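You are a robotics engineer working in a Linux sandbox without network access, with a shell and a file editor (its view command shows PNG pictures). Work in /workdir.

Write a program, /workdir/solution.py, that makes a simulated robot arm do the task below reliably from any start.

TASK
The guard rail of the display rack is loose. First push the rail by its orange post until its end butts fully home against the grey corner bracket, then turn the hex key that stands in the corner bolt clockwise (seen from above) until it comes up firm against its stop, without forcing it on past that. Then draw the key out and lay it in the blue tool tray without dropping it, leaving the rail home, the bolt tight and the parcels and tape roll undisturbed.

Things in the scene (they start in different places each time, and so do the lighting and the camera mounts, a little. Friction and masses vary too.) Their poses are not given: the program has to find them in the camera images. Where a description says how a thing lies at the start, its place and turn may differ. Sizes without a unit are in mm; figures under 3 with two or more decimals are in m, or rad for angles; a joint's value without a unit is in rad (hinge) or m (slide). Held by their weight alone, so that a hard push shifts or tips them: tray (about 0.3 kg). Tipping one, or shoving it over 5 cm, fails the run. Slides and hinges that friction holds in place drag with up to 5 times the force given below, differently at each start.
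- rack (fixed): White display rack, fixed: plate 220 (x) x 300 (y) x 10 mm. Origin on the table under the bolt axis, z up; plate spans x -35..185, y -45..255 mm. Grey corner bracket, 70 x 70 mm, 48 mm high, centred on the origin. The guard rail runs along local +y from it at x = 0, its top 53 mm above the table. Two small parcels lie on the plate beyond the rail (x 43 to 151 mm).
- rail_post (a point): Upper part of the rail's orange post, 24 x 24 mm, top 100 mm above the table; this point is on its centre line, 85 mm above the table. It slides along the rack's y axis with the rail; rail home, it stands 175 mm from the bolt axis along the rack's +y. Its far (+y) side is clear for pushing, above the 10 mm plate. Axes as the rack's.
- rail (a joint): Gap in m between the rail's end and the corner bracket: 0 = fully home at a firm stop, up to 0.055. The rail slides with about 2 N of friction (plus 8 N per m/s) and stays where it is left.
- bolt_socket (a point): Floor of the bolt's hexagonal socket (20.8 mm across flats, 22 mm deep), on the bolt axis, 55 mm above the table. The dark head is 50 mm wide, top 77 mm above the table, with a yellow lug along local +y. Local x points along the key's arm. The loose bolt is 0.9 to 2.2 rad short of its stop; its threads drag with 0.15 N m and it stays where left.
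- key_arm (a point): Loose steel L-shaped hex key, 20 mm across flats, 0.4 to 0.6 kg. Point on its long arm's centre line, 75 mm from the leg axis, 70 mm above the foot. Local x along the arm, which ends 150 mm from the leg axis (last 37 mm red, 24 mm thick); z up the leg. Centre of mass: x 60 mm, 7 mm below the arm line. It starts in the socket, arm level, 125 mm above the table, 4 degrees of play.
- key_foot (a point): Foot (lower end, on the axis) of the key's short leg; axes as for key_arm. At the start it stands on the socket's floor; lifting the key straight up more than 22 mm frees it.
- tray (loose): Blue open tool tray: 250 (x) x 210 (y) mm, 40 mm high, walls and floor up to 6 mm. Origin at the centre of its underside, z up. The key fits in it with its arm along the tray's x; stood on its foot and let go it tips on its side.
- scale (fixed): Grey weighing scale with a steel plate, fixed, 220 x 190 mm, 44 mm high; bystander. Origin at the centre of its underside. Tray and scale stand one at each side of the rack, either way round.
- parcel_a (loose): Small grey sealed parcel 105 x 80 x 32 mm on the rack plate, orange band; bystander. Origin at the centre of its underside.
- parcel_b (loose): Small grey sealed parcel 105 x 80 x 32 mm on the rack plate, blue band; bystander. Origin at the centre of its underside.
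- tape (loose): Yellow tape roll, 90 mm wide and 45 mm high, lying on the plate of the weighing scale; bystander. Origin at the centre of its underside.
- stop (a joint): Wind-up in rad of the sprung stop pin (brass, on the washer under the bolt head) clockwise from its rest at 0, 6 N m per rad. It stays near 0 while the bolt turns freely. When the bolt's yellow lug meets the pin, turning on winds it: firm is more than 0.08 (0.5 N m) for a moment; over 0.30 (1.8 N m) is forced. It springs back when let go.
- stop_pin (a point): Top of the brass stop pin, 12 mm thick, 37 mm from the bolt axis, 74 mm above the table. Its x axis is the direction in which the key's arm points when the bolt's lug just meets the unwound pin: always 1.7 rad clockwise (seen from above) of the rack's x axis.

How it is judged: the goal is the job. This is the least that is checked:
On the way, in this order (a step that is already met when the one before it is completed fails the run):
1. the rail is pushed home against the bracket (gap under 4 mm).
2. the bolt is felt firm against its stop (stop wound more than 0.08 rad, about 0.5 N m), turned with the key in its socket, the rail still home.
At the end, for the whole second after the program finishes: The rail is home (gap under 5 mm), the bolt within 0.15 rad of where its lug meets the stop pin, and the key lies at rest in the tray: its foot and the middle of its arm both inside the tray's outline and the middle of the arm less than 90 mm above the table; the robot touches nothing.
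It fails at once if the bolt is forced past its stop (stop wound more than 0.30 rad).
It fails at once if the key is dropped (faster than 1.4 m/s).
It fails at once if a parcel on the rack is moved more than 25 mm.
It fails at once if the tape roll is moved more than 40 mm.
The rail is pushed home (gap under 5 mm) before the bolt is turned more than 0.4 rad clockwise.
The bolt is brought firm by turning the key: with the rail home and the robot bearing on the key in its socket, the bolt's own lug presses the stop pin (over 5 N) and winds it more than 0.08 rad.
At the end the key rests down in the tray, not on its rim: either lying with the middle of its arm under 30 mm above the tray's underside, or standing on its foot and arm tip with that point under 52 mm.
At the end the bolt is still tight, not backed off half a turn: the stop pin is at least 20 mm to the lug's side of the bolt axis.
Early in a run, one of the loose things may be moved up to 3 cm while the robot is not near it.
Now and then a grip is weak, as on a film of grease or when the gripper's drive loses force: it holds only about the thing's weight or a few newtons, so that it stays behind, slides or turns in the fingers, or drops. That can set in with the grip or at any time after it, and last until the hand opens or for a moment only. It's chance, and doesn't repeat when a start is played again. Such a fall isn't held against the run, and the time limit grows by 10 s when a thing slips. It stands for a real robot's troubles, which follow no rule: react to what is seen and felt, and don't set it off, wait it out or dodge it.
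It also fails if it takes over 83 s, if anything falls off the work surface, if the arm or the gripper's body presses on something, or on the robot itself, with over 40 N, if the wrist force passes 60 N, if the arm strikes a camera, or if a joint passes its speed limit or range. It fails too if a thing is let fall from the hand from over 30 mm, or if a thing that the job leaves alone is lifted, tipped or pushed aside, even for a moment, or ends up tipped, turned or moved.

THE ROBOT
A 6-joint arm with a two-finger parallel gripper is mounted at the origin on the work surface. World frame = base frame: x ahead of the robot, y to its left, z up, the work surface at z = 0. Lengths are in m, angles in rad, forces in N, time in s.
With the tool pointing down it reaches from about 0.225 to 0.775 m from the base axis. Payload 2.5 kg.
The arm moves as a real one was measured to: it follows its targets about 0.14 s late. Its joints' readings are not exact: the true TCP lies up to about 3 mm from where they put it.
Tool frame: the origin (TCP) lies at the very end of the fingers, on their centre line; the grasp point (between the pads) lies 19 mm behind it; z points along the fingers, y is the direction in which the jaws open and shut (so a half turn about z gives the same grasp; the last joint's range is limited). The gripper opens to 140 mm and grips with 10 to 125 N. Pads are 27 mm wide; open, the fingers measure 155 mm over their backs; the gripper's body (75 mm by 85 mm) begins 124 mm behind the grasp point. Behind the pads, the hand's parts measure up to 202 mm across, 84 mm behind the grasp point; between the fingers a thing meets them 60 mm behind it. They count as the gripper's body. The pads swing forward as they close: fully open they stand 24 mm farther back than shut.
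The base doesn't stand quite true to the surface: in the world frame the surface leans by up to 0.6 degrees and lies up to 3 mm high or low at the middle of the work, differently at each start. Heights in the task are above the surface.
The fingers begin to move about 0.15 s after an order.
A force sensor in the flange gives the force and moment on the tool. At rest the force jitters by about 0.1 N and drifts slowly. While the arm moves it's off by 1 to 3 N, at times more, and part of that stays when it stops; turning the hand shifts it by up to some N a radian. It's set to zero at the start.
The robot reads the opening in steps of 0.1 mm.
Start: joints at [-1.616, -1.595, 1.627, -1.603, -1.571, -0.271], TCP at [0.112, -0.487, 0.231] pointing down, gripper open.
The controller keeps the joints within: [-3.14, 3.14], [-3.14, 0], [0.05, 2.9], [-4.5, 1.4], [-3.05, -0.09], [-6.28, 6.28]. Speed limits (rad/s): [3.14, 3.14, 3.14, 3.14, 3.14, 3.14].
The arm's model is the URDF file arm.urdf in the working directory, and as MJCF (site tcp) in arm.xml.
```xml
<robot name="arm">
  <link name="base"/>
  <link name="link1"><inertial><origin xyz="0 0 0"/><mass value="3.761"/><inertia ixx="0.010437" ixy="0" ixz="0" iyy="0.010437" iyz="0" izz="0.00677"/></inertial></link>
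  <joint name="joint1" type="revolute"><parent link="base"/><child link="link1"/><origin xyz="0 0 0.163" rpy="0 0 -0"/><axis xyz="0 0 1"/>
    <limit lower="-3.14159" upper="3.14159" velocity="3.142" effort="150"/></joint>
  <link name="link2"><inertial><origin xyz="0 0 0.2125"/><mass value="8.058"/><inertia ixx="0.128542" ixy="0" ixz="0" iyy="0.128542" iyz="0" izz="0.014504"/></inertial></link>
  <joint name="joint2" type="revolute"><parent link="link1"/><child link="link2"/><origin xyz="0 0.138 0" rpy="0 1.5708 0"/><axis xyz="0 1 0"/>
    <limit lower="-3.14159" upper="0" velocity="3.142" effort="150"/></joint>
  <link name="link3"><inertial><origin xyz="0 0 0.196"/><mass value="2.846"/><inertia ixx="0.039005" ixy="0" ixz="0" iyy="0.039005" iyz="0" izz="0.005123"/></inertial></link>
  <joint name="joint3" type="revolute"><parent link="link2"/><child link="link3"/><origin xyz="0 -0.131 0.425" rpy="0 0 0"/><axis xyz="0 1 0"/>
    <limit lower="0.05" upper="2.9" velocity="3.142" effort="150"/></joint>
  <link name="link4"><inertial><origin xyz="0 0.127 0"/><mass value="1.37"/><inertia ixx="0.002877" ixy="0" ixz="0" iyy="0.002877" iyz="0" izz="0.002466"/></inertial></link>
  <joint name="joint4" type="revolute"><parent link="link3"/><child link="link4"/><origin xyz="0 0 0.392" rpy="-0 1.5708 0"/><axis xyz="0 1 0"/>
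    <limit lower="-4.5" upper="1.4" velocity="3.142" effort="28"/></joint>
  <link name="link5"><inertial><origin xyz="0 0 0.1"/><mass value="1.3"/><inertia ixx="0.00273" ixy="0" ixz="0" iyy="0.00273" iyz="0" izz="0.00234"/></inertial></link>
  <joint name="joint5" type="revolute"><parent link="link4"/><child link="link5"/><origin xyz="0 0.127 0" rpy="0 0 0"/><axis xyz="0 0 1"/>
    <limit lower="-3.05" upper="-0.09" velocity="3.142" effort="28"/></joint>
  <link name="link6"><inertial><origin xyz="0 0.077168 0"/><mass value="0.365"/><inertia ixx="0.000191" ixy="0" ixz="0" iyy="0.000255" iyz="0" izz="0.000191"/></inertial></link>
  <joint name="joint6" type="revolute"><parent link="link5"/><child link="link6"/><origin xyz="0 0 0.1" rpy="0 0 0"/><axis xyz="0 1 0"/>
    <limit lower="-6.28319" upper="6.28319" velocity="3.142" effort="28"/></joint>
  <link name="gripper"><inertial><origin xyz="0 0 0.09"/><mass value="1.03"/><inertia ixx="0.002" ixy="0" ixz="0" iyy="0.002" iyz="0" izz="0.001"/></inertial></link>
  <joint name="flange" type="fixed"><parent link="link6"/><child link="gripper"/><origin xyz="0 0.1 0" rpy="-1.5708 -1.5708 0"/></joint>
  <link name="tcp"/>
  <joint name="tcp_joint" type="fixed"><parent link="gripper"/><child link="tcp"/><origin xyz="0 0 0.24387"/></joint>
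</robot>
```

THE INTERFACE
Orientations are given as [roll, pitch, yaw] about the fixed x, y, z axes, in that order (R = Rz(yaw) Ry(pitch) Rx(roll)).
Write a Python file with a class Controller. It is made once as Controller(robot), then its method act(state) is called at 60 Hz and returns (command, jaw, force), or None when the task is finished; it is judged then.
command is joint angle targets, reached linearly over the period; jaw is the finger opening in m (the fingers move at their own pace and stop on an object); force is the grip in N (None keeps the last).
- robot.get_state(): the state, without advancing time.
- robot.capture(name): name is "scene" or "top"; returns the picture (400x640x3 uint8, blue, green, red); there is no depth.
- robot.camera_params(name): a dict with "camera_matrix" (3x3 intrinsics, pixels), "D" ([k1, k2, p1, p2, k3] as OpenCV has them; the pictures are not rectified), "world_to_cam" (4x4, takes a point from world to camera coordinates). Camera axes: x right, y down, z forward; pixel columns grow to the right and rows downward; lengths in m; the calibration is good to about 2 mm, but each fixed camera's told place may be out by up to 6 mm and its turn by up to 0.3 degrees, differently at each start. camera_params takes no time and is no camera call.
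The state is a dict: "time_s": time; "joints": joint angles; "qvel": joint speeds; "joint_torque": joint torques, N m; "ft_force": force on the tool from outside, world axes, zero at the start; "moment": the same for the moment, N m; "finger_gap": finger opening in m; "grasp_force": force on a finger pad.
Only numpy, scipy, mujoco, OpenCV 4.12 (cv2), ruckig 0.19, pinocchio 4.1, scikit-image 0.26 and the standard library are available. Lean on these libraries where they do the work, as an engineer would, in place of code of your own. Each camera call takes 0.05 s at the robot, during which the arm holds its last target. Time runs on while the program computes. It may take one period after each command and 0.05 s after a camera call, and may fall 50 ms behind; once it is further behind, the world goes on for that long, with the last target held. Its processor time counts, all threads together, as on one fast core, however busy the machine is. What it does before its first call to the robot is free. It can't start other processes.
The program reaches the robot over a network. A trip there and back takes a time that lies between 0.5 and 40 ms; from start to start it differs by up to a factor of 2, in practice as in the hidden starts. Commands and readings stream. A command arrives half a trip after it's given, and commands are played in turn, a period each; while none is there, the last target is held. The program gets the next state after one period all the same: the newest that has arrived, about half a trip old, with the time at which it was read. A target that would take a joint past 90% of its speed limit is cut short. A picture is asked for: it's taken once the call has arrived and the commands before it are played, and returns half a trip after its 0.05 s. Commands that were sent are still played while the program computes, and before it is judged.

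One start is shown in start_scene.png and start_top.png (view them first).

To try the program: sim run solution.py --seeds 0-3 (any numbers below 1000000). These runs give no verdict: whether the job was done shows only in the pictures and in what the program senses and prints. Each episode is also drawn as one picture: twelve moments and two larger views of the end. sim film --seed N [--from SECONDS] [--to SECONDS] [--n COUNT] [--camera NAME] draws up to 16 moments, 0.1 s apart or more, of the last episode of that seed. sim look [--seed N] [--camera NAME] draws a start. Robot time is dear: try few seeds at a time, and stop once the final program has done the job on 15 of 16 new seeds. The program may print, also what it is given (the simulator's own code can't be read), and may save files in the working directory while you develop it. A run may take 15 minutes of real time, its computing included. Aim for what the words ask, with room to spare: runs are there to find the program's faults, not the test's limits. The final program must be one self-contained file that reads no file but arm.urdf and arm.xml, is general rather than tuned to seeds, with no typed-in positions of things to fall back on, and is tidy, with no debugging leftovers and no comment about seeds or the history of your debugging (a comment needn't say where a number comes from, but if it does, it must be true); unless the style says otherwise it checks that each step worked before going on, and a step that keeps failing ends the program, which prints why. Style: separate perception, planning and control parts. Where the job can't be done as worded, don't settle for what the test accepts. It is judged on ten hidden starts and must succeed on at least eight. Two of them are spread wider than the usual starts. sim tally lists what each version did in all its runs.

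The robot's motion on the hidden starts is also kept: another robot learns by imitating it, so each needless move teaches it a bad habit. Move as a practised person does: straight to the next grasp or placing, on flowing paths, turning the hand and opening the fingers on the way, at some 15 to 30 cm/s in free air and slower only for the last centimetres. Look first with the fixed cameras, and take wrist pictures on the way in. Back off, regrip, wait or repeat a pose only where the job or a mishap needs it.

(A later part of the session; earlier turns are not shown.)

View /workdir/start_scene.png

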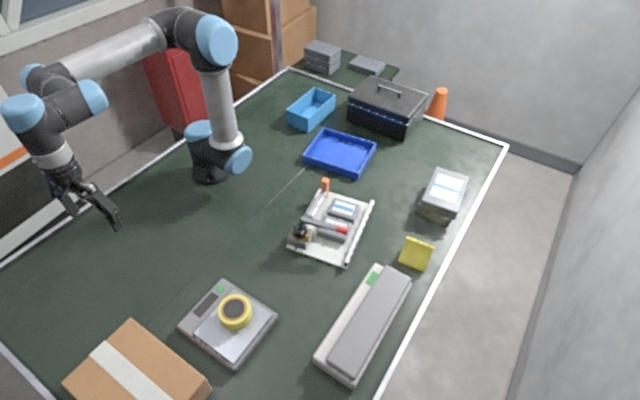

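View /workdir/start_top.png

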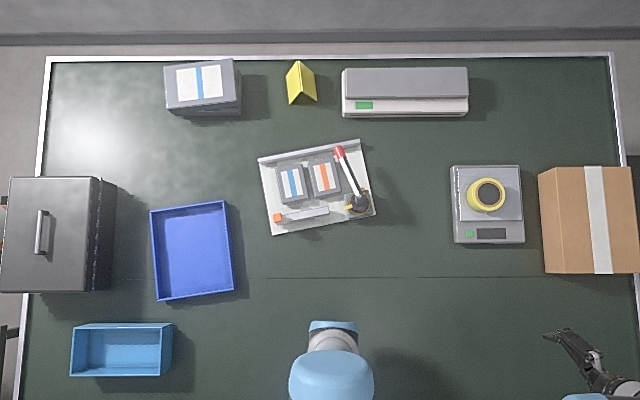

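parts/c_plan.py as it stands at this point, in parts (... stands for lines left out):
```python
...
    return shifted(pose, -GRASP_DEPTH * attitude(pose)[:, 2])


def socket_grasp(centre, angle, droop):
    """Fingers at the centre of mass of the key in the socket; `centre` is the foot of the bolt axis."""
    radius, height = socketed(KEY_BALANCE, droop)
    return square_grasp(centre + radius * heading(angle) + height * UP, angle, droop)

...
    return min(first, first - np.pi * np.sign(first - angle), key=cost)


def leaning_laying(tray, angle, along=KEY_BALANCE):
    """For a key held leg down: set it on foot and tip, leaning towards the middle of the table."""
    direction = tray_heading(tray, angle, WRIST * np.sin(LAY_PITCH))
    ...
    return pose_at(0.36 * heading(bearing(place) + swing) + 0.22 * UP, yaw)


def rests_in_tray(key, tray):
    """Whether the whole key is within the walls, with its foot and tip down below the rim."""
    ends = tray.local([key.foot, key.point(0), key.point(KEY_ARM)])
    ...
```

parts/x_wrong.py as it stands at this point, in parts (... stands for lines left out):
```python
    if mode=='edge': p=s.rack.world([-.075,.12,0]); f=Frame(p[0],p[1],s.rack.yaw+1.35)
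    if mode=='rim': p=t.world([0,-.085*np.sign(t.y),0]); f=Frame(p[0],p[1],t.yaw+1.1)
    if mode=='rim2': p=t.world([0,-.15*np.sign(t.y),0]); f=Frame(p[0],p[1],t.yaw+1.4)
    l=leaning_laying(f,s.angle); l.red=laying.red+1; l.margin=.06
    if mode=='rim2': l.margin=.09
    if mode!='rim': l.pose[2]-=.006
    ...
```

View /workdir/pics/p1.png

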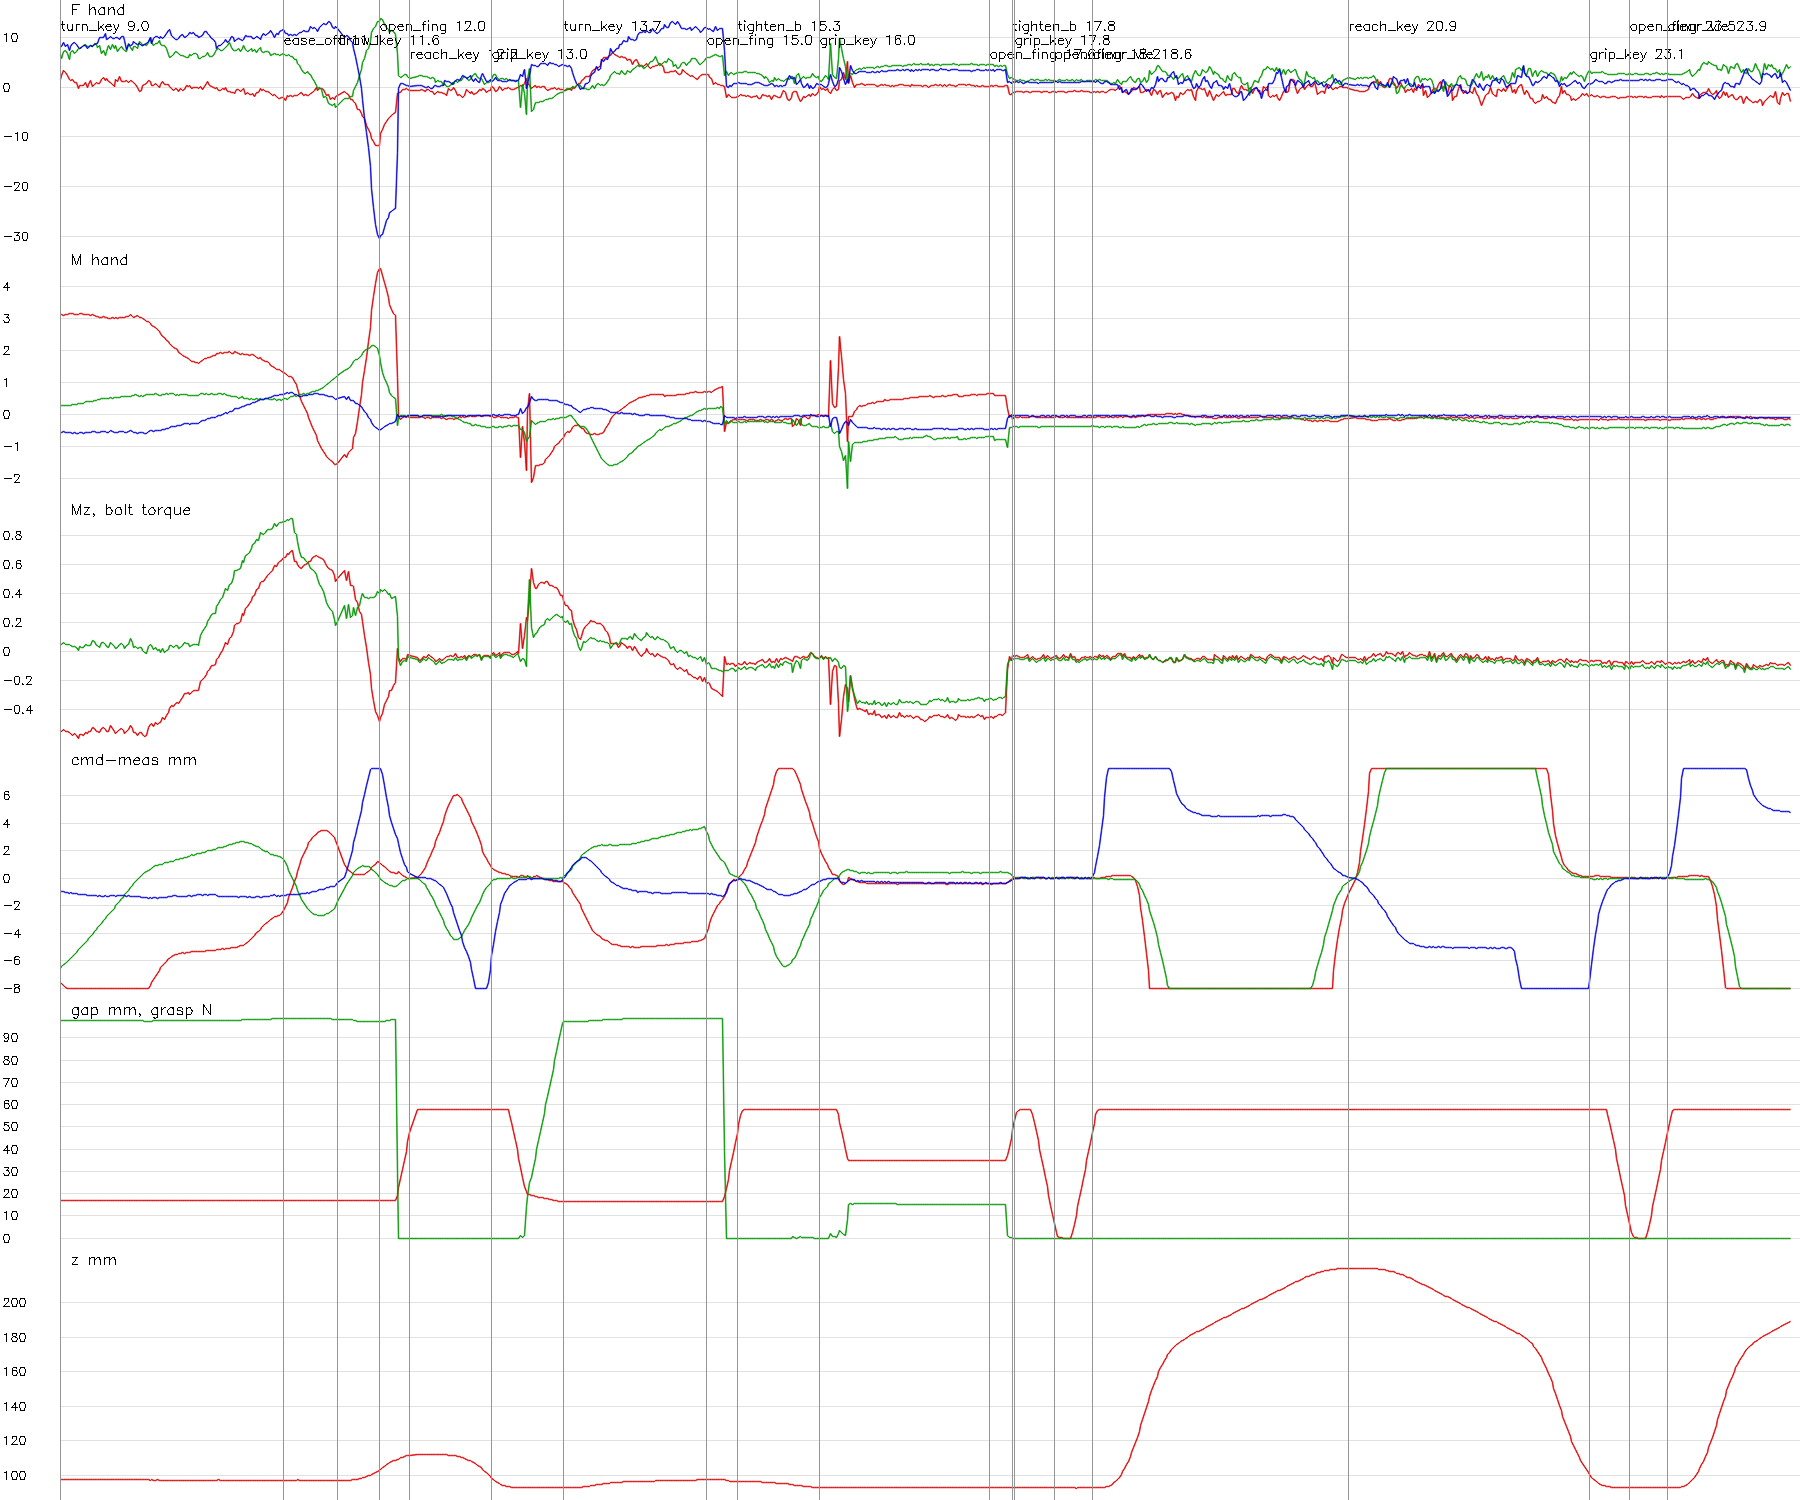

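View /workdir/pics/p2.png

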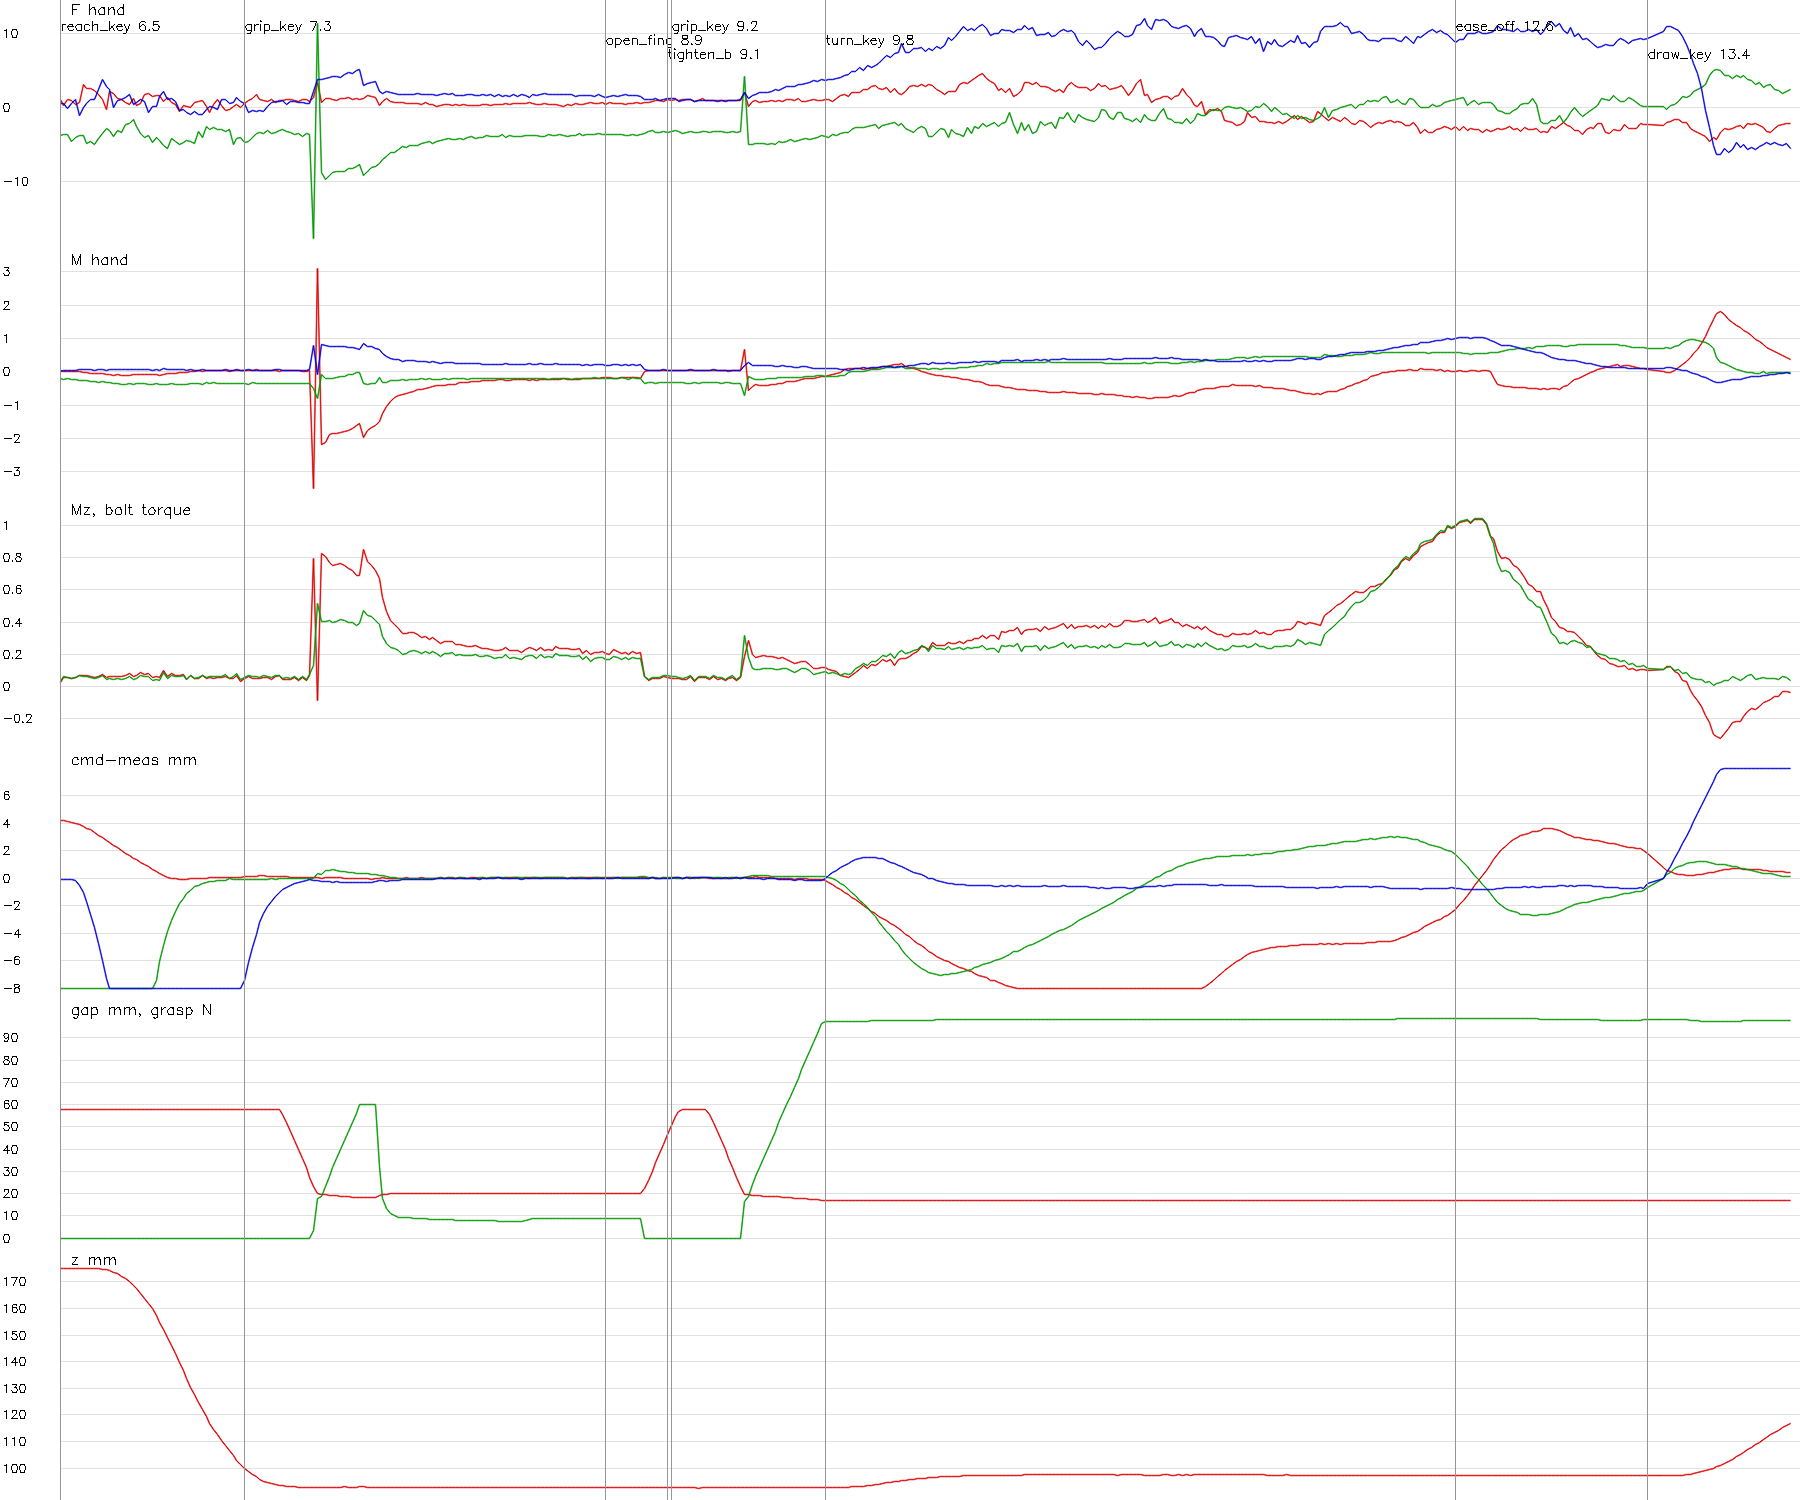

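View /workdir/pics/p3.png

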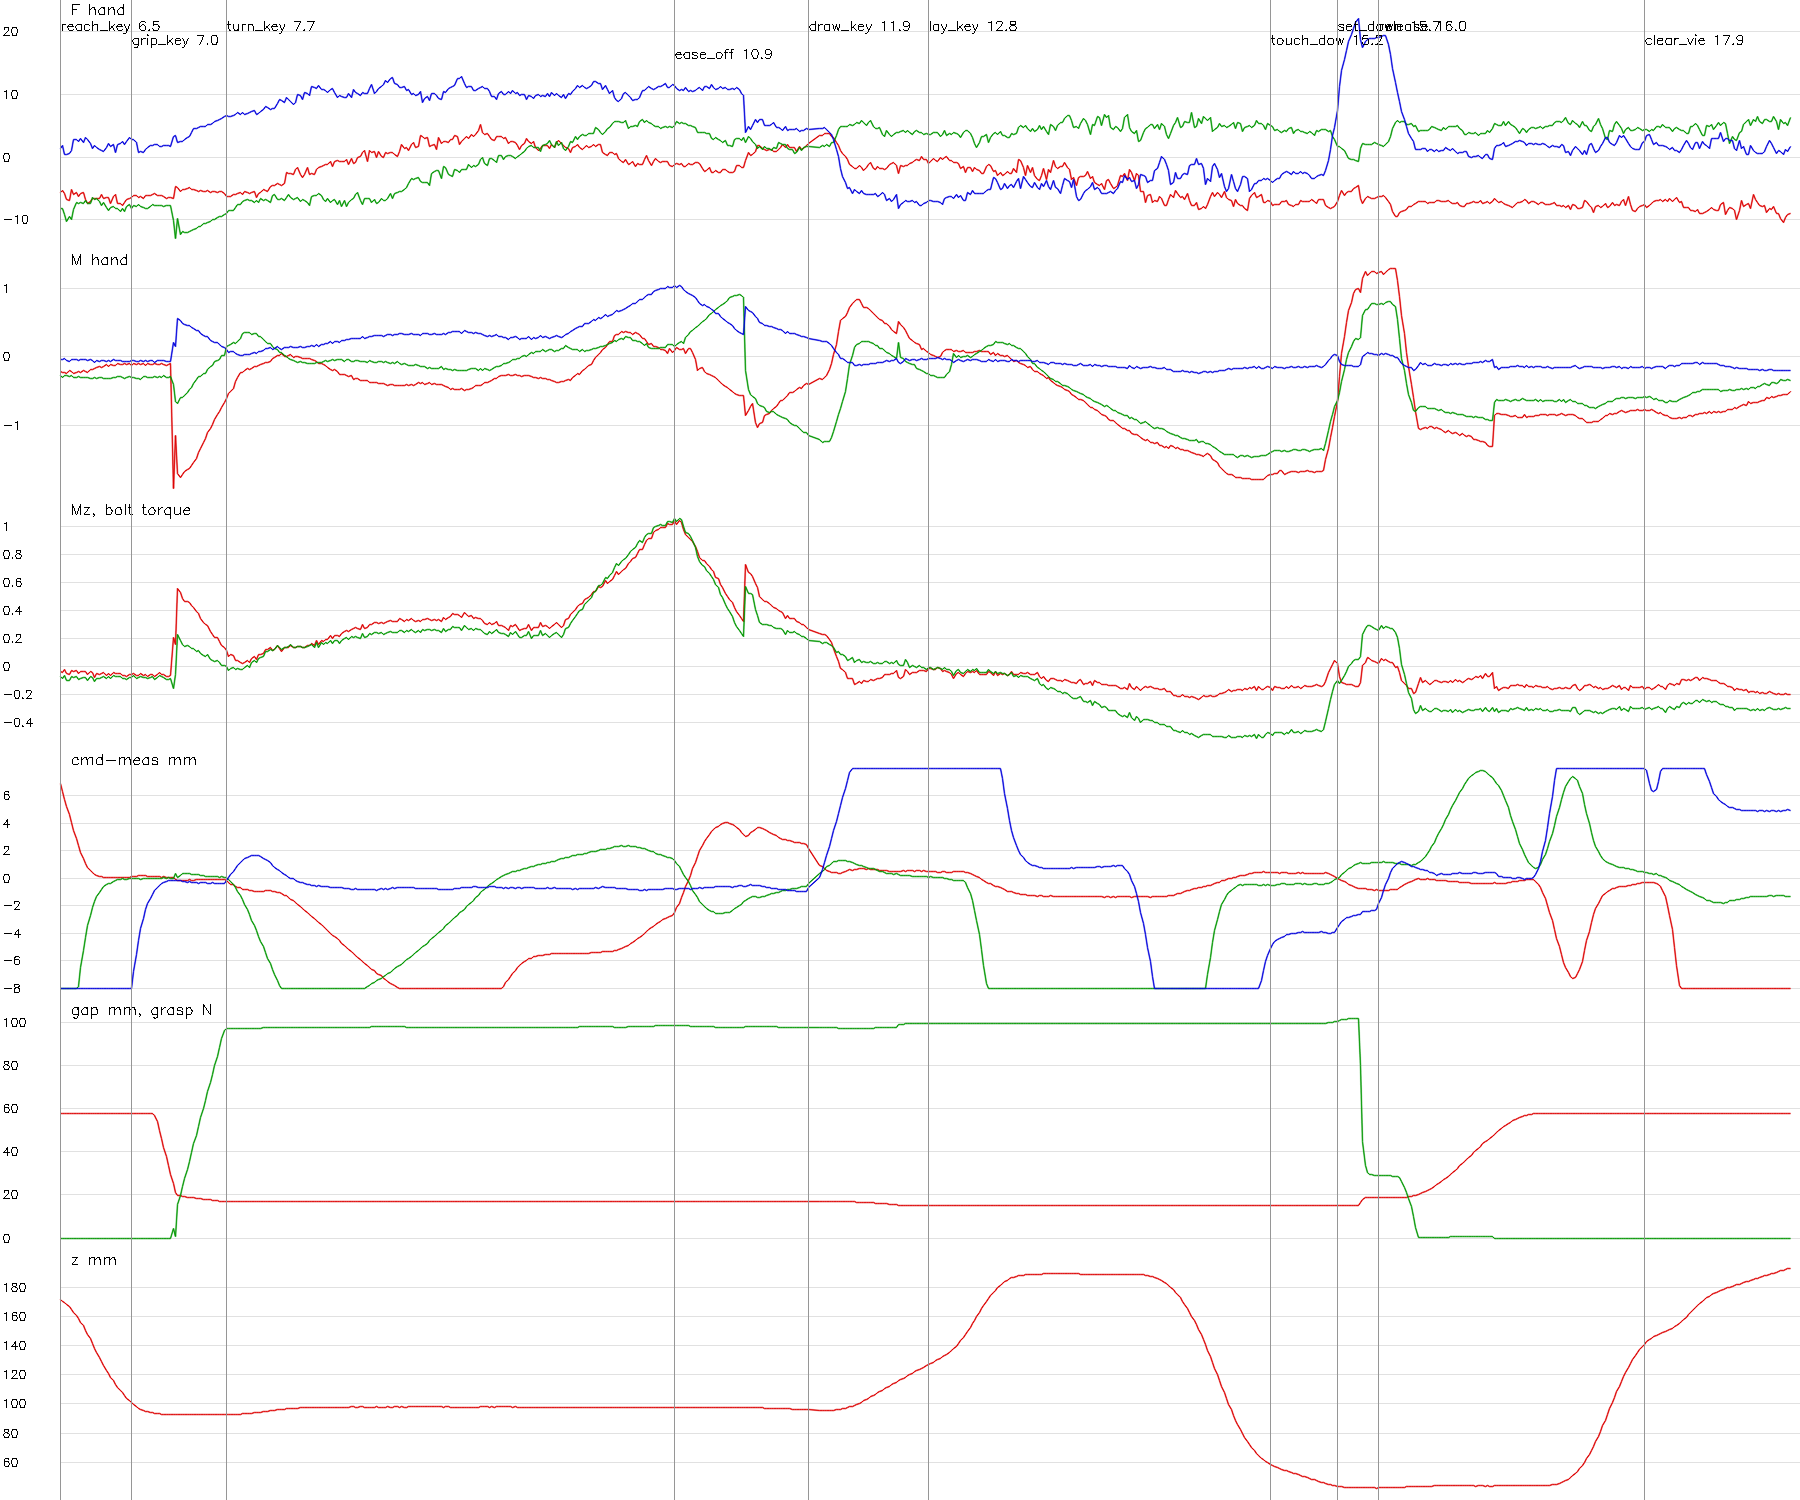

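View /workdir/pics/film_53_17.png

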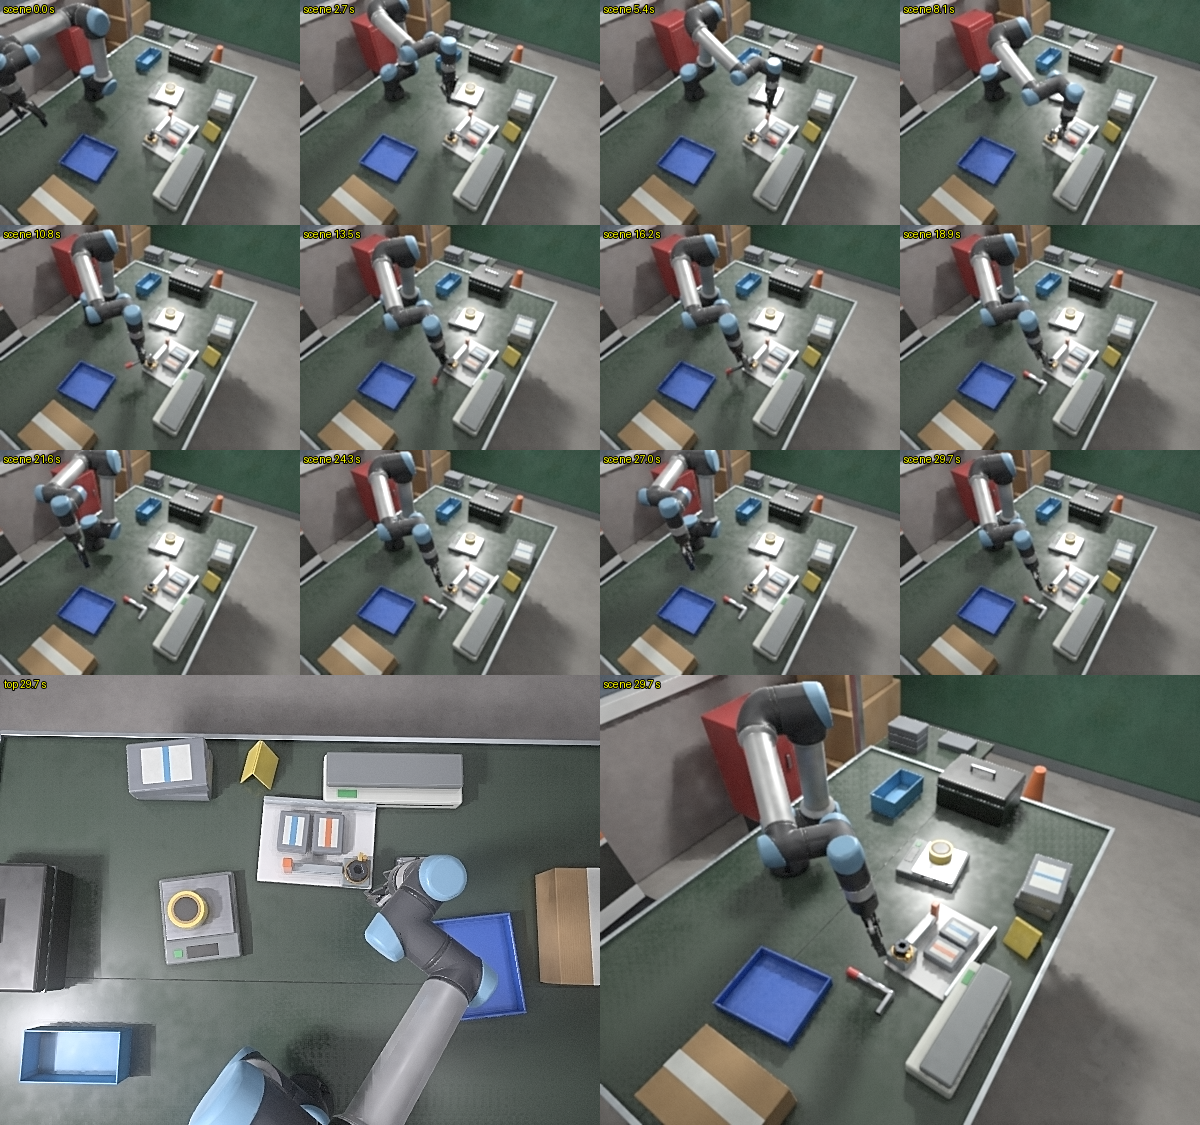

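```bash
cd /workdir; python - <<'E'
from sub import sub
t=open('parts/d_ctrl.py').read()
a=t.index('    # ----- the bolt');b=t.index('    def lay_key')
t=t[:a]+'''    # ----- the bolt

    def handle_key(self):
        """Tighten the bolt and stow the key, taking up the work again wherever a mishap leaves the key."""
        step, regrips, pickups = self.turn_and_stow(self.leave_post()), 0, 0
        for _ in range(KEY_ATTEMPTS):
            try:
                return (yield from step)
            except Mishap as mishap:
                print("Key:", mishap)
                regrips = regrips + 1 if isinstance(mishap, PoorGrip) else 0
            yield from self.hand.open_fingers()
            if 0 < regrips < 3:
                self.angle = max(self.angle, self.stop - 0.1)
                step = self.turn_and_stow()
                continue
            if regrips == 0 and self.left_in_socket():
                step = self.turn_and_stow()
                continue
            key, regrips = (yield from self.search_key()), 0
            if stands_in_socket(key, self.rack):
                self.angle = nearest(bearing(key.red - self.rack.world([0, 0, 0])), self.stop + np.pi / 2)
                step = self.turn_and_stow()
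            elif not self.felt_firm:
                raise Failure("the key fell out of the bolt before it was tight")
            elif rests_in_tray(key, self.tray):
                return
            else:
                step, pickups = self.pick_up(key, 2 * (pickups // 2)), pickups + 1
        raise Failure("the key could not be laid in the tray" if self.felt_firm
                      else "the bolt could not be turned firm")

    def turn_and_stow(self, via=()):
        yield from self.reach_key(via)
        yield from self.grip_key()
        yield from self.turn_key()
        yield from self.ease_off()
        self.update_tray(self.look("top"))
        yield from self.draw_key()
        laying = leaning_laying(self.tray, self.angle, self.along)
        yield from self.lay_key(laying, self.hand.pose[2] + 0.055, DRAW_SPEED)

    def reach_key(self, via):
        """Come down over the key as it hangs in the socket, opening the fingers on the way."""
        hand = self.hand
        self.centre, self.droop, self.along = level(self.centre), KEY_DROOP, KEY_BALANCE
        grasp = socket_grasp(self.centre, self.angle, self.droop, self.along)
        above = lifted(grasp, TRAVEL_HEIGHT if via else min(hand.pose[2], TRAVEL_HEIGHT))
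        rounding = [0.007, 0.06, 0.04] if via else [0.04]
        for _ in hand.move(*via, above, grasp, rounding=rounding, last=(0.015, 0.10)):
            if hand.pose[2] > POST_TOP + 0.01:
                hand.jaw = OPEN_JAW
            yield

    def socket_load(self):
        return self.hand.load_at(self.centre + SOCKET_MIDDLE * UP)

    def comply(self, droop, rise=None):
        """One period on the key, giving way sideways; it is pressed into the socket unless a `rise` is given."""
        velocity = np.clip(YIELDING * (self.socket_load()[0] - SEATING_FORCE * UP), -0.03, 0.03)
        if rise is not None:
            velocity[2] = rise
        self.centre = self.centre + velocity * PERIOD
        self.droop += np.clip(6 * (droop - self.droop), -0.25, 0.25) * PERIOD
        self.hand.pose = socket_grasp(self.centre, self.angle, self.droop, self.along)
        yield

    def learn_radius(self):
        """A lasting force along the turn means that the fingers are not where they were thought to be on the arm."""
        change = -1.2 * YIELDING * self.socket_load()[0] @ heading(self.angle + np.pi / 2) * PERIOD
        self.along += change
        self.centre = self.centre - change * heading(self.angle)

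    def grip_key(self):
        hand = self.hand
        hand.jaw, hand.grip = 0.0, LIGHT_GRIP
        yield from hand.wait(0.25)
        self.drag += hand.zero[5]
        hand.tare()
        self.drag -= hand.zero[5]               # it was felt against the previous zero
        deadline = hand.time + 1.0
        while not (hand.grip == FIRM_GRIP and hand.holds_firmly()):
            if hand.is_empty():
                raise Mishap("the fingers closed on nothing")
            if hand.time > deadline:
                raise PoorGrip("the fingers did not get a firm hold")
            if hand.gap < 0.032 and hand.squeeze > 0.5 * LIGHT_GRIP:
                hand.grip = min(FIRM_GRIP, hand.grip + 250 * PERIOD)
            yield from self.comply(KEY_DROOP, rise=0.0)

    def check_grip(self):
        if not self.hand.holds_firmly():
            raise PoorGrip("the grip gave way")
        if self.centre[2] < -0.0045:
            raise PoorGrip("the fingers slid on it")

    def turn_key(self):
        """Turn until the stop is felt firm; if it has been before, only until the bolt is snug again."""
        target, furthest = (FIRM_TORQUE / 3, -0.33) if self.felt_firm else (FIRM_TORQUE, -0.56)
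        first, speed, free_running = self.angle - self.stop, 0.0, []
        self.drag = max(self.drag, THREAD_DRAG)
        while True:
            self.check_grip()
            short, torque = self.angle - self.stop, self.socket_load()[1]
            if -0.05 < short < min(0.3, first - 0.3):
                free_running.append(torque)
                self.drag = np.median(free_running)
            missing = target + self.drag - torque
            if (missing < 0 and short < 0) or short < furthest:
                break
            if torque > 2 * FIRM_TORQUE:
                raise PoorGrip("it bound before the stop")
            if short > 0 and speed > 0.4:
                self.learn_radius()
            wanted = min(1.0, 0.5 + 2.0 * short) if short > 0 else min(0.5, 0.18 + missing)
            speed = min(wanted, speed + 2.5 * PERIOD)
            self.angle -= speed * PERIOD
            yield from self.comply(TURNING_DROOP)
        print("DBG firm short %.2f drag %.2f along %.4f" % (short, self.drag, self.along), self.rack.local(self.centre).round(4))
        self.felt_firm = self.felt_firm or missing < 0.1
        if not self.felt_firm:
            yield from self.ease_off()
            raise PoorGrip("it turned past the stop without coming firm")

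    def wound_up(self):
        """Torque still on the key. Turning back once it is gone would let a wedged key undo the bolt."""
        left = self.socket_load()[1] - (self.drag - 0.75 * THREAD_DRAG)
        return max(left, 0.0) if self.angle < self.stop else 0.0

    def ease_off(self):
        speed = 0.0
        while (left := self.wound_up()) > 0:
            speed = min(0.55, 0.25 + left, speed + 3.0 * PERIOD)
            self.angle += speed * PERIOD
            yield from self.comply(TURNING_DROOP)
        print("DBG eased %.2f" % (self.angle - self.stop))
        self.check_grip()

    # ----- the key

    def draw_key(self):
        """Lift the key out with a limited pull, rocking it if it clings; put it back if the grip is poor."""
        hand = self.hand
        start, gap, speed, rocked = hand.time, hand.gap, 0.0, 0.0
        while self.centre[2] < SOCKET_DEPTH + 0.008:
            if hand.is_empty():
                raise Mishap("it slipped from the fingers at the socket")
            slipping = not hand.holds_firmly() or hand.gap < gap - 0.001
            if slipping or hand.time > start + 5.0:
                while self.centre[2] > 0 and hand.wrench[2] < SEATING_FORCE:
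                    yield from self.comply(TURNING_DROOP, rise=-0.025)
                raise PoorGrip("it began to slip while being drawn" if slipping else "it is stuck in the socket")
            pull = -hand.wrench[2]
            speed = min(DRAW_SPEED * np.clip((DRAW_FORCE - pull) / 14.0, -0.2, 1.0), speed + 0.15 * PERIOD)
            rocked += PERIOD * (pull > DRAW_FORCE / 2)
            self.angle += min(1.5 * self.wound_up(), 0.4) * PERIOD * (pull > DRAW_FORCE / 2)
            yield from self.comply(-0.08 * np.sin(5.0 * rocked), rise=speed)
        print("DBG drawn %.2f s, rocked %.2f" % (hand.time - start, rocked))

'''+t[b:]
a=t.index('    def redraw_key');b=t.index('    def search_key')
t=t[:a]+t[b:]
a=t.index('        elbow = self.rack.local');b=t.index('        grasp, surfaces, laying')
t=t[:a]+t[b:]
open('parts/d_ctrl.py','w').write(t)
sub('parts/d_ctrl.py',
("ATTEMPTS = 4\n","ATTEMPTS, KEY_ATTEMPTS = 4, 9\n"),
("0.13 * STOP_STIFFNESS  ","0.12 * STOP_STIFFNESS  "),
("SET_DOWN_FORCE = 9.0","DRAW_FORCE, DRAW_SPEED = 26.0, 0.05\nSET_DOWN_FORCE = 9.0"),
('''class Hand:''','''class PoorGrip(Mishap):
    """The key is still in the socket, between the fingers, and should be gripped afresh."""


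class Hand:'''),
('''        yield from self.tighten_bolt(self.leave_post())
        yield from self.stow_key()
''','''        yield from self.handle_key()
        if self.key_strayed:
            yield from self.recheck_rail()
'''),
('''        self.droop = KEY_DROOP
        self.drag = THREAD_DRAG                 # of the bolt's threads, as last felt
''','''        self.droop = KEY_DROOP                  # of the key's arm
        self.along = KEY_BALANCE                # of the fingers on it
        self.drag = THREAD_DRAG                 # of the bolt's threads, as last felt
        self.felt_firm = self.key_strayed = False
'''),
("        place = self.hand.pose[:3].copy()\n","        place, self.key_strayed = self.hand.pose[:3].copy(), True\n"),
("return touched and hand.position[2] < highest","return touched and hand.position[2] < highest + GRASP_DEPTH / 2"),
)
sub('parts/c_plan.py',
('''def socket_grasp(centre, angle, droop):
    """Fingers at the centre of mass of the key in the socket; `centre` is the foot of the bolt axis."""
    radius, height = socketed(KEY_BALANCE, droop)''','''def socket_grasp(centre, angle, droop, along):
    """Fingers on the arm of the key in the socket; `centre` is the foot of the bolt axis."""
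    radius, height = socketed(along, droop)'''),
("angle, along=KEY_BALANCE)","angle, along)"),
("def rests_in_tray",'''def stands_in_socket(key, rack):
    elbow = rack.local(key.point(0))
    return bool(np.linalg.norm(elbow[:2]) < 0.035 and elbow[2] > 0.095 and key.red[2] > 0.07)


def rests_in_tray'''))
sub('parts/x_wrong.py',("leaning_laying(f,s.angle)","leaning_laying(f,s.angle,s.along)"))
E
cp logs/s17.pics logs/old17.pics; python tk.py old17 | cut -c1-220; ./go.sh 17,19,21,22 parts/x_end.py; python ev.py 17 19 21 22; python pl.py logs/s17.pkl pics/p1.png 6 16
```

View /workdir/pics/t.png

View /workdir/pics/p1.png

```text
old17 11.6 0.02s [1.199 2.462] None None
seed 17: ran (23.15 s, 0.06 s of it while the program computed)
  {'wrist_N': 21.6, 'joint_speed': 0.37}
    DBG home -0.0038 -0.0075
    Key: the grip gave way
    Key: the fingers slid on it
    DBG firm short -0.47 drag 0.10 along 0.0598 [ 0.0073 -0.0057 -0.0021]
    DBG eased -0.10
    DBG drawn 0.85 s, rocked 0.00
    DBG touch 0.0280 of 0.0321 True
    Done: rail home, bolt firm, key in the tray.
seed 19: ran (19.87 s, 0.06 s of it while the program computed)
  {'wrist_N': 22.41, 'joint_speed': 0.44}
    DBG home -0.0058 -0.0088
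    DBG firm short -0.43 drag 0.18 along 0.0630 [-0.0031 -0.0093 -0.001 ]
    DBG eased -0.08
    DBG drawn 0.83 s, rocked 0.00
    DBG touch 0.0344 of 0.0310 True
    Done: rail home, bolt firm, key in the tray.
seed 21: ran (20.98 s, 0.06 s of it while the program computed)
  {'wrist_N': 23.86, 'joint_speed': 0.3}
    DBG home -0.0063 -0.0080
    DBG firm short -0.42 drag 0.09 along 0.0651 [-0.0032 -0.0078 -0.0012]
    DBG eased -0.04
    DBG drawn 0.84 s, rocked 0.00
    DBG touch 0.0311 of 0.0302 True
    Done: rail home, bolt firm, key in the tray.
seed 22: ran (19.94 s, 0.05 s of it while the program computed)
  {'wrist_N': 24.14, 'joint_speed': 0.41}
    DBG home 0.0030 0.0007
    DBG firm short -0.42 drag 0.20 along 0.0576 [ 0.0037  0.0024 -0.0021]
    DBG eased -0.09
    DBG drawn 0.86 s, rocked 0.00
    DBG touch 0.0308 of 0.0328 True
    Done: rail home, bolt firm, key in the tray.
seed 17 drawn, picture: /workdir/pics/film_57_17.png
seed 19 drawn, picture: /workdir/pics/film_57_19.png
seed 21 drawn, picture: /workdir/pics/film_57_21.png
seed 22 drawn, picture: /workdir/pics/film_57_22.png
4 run
```

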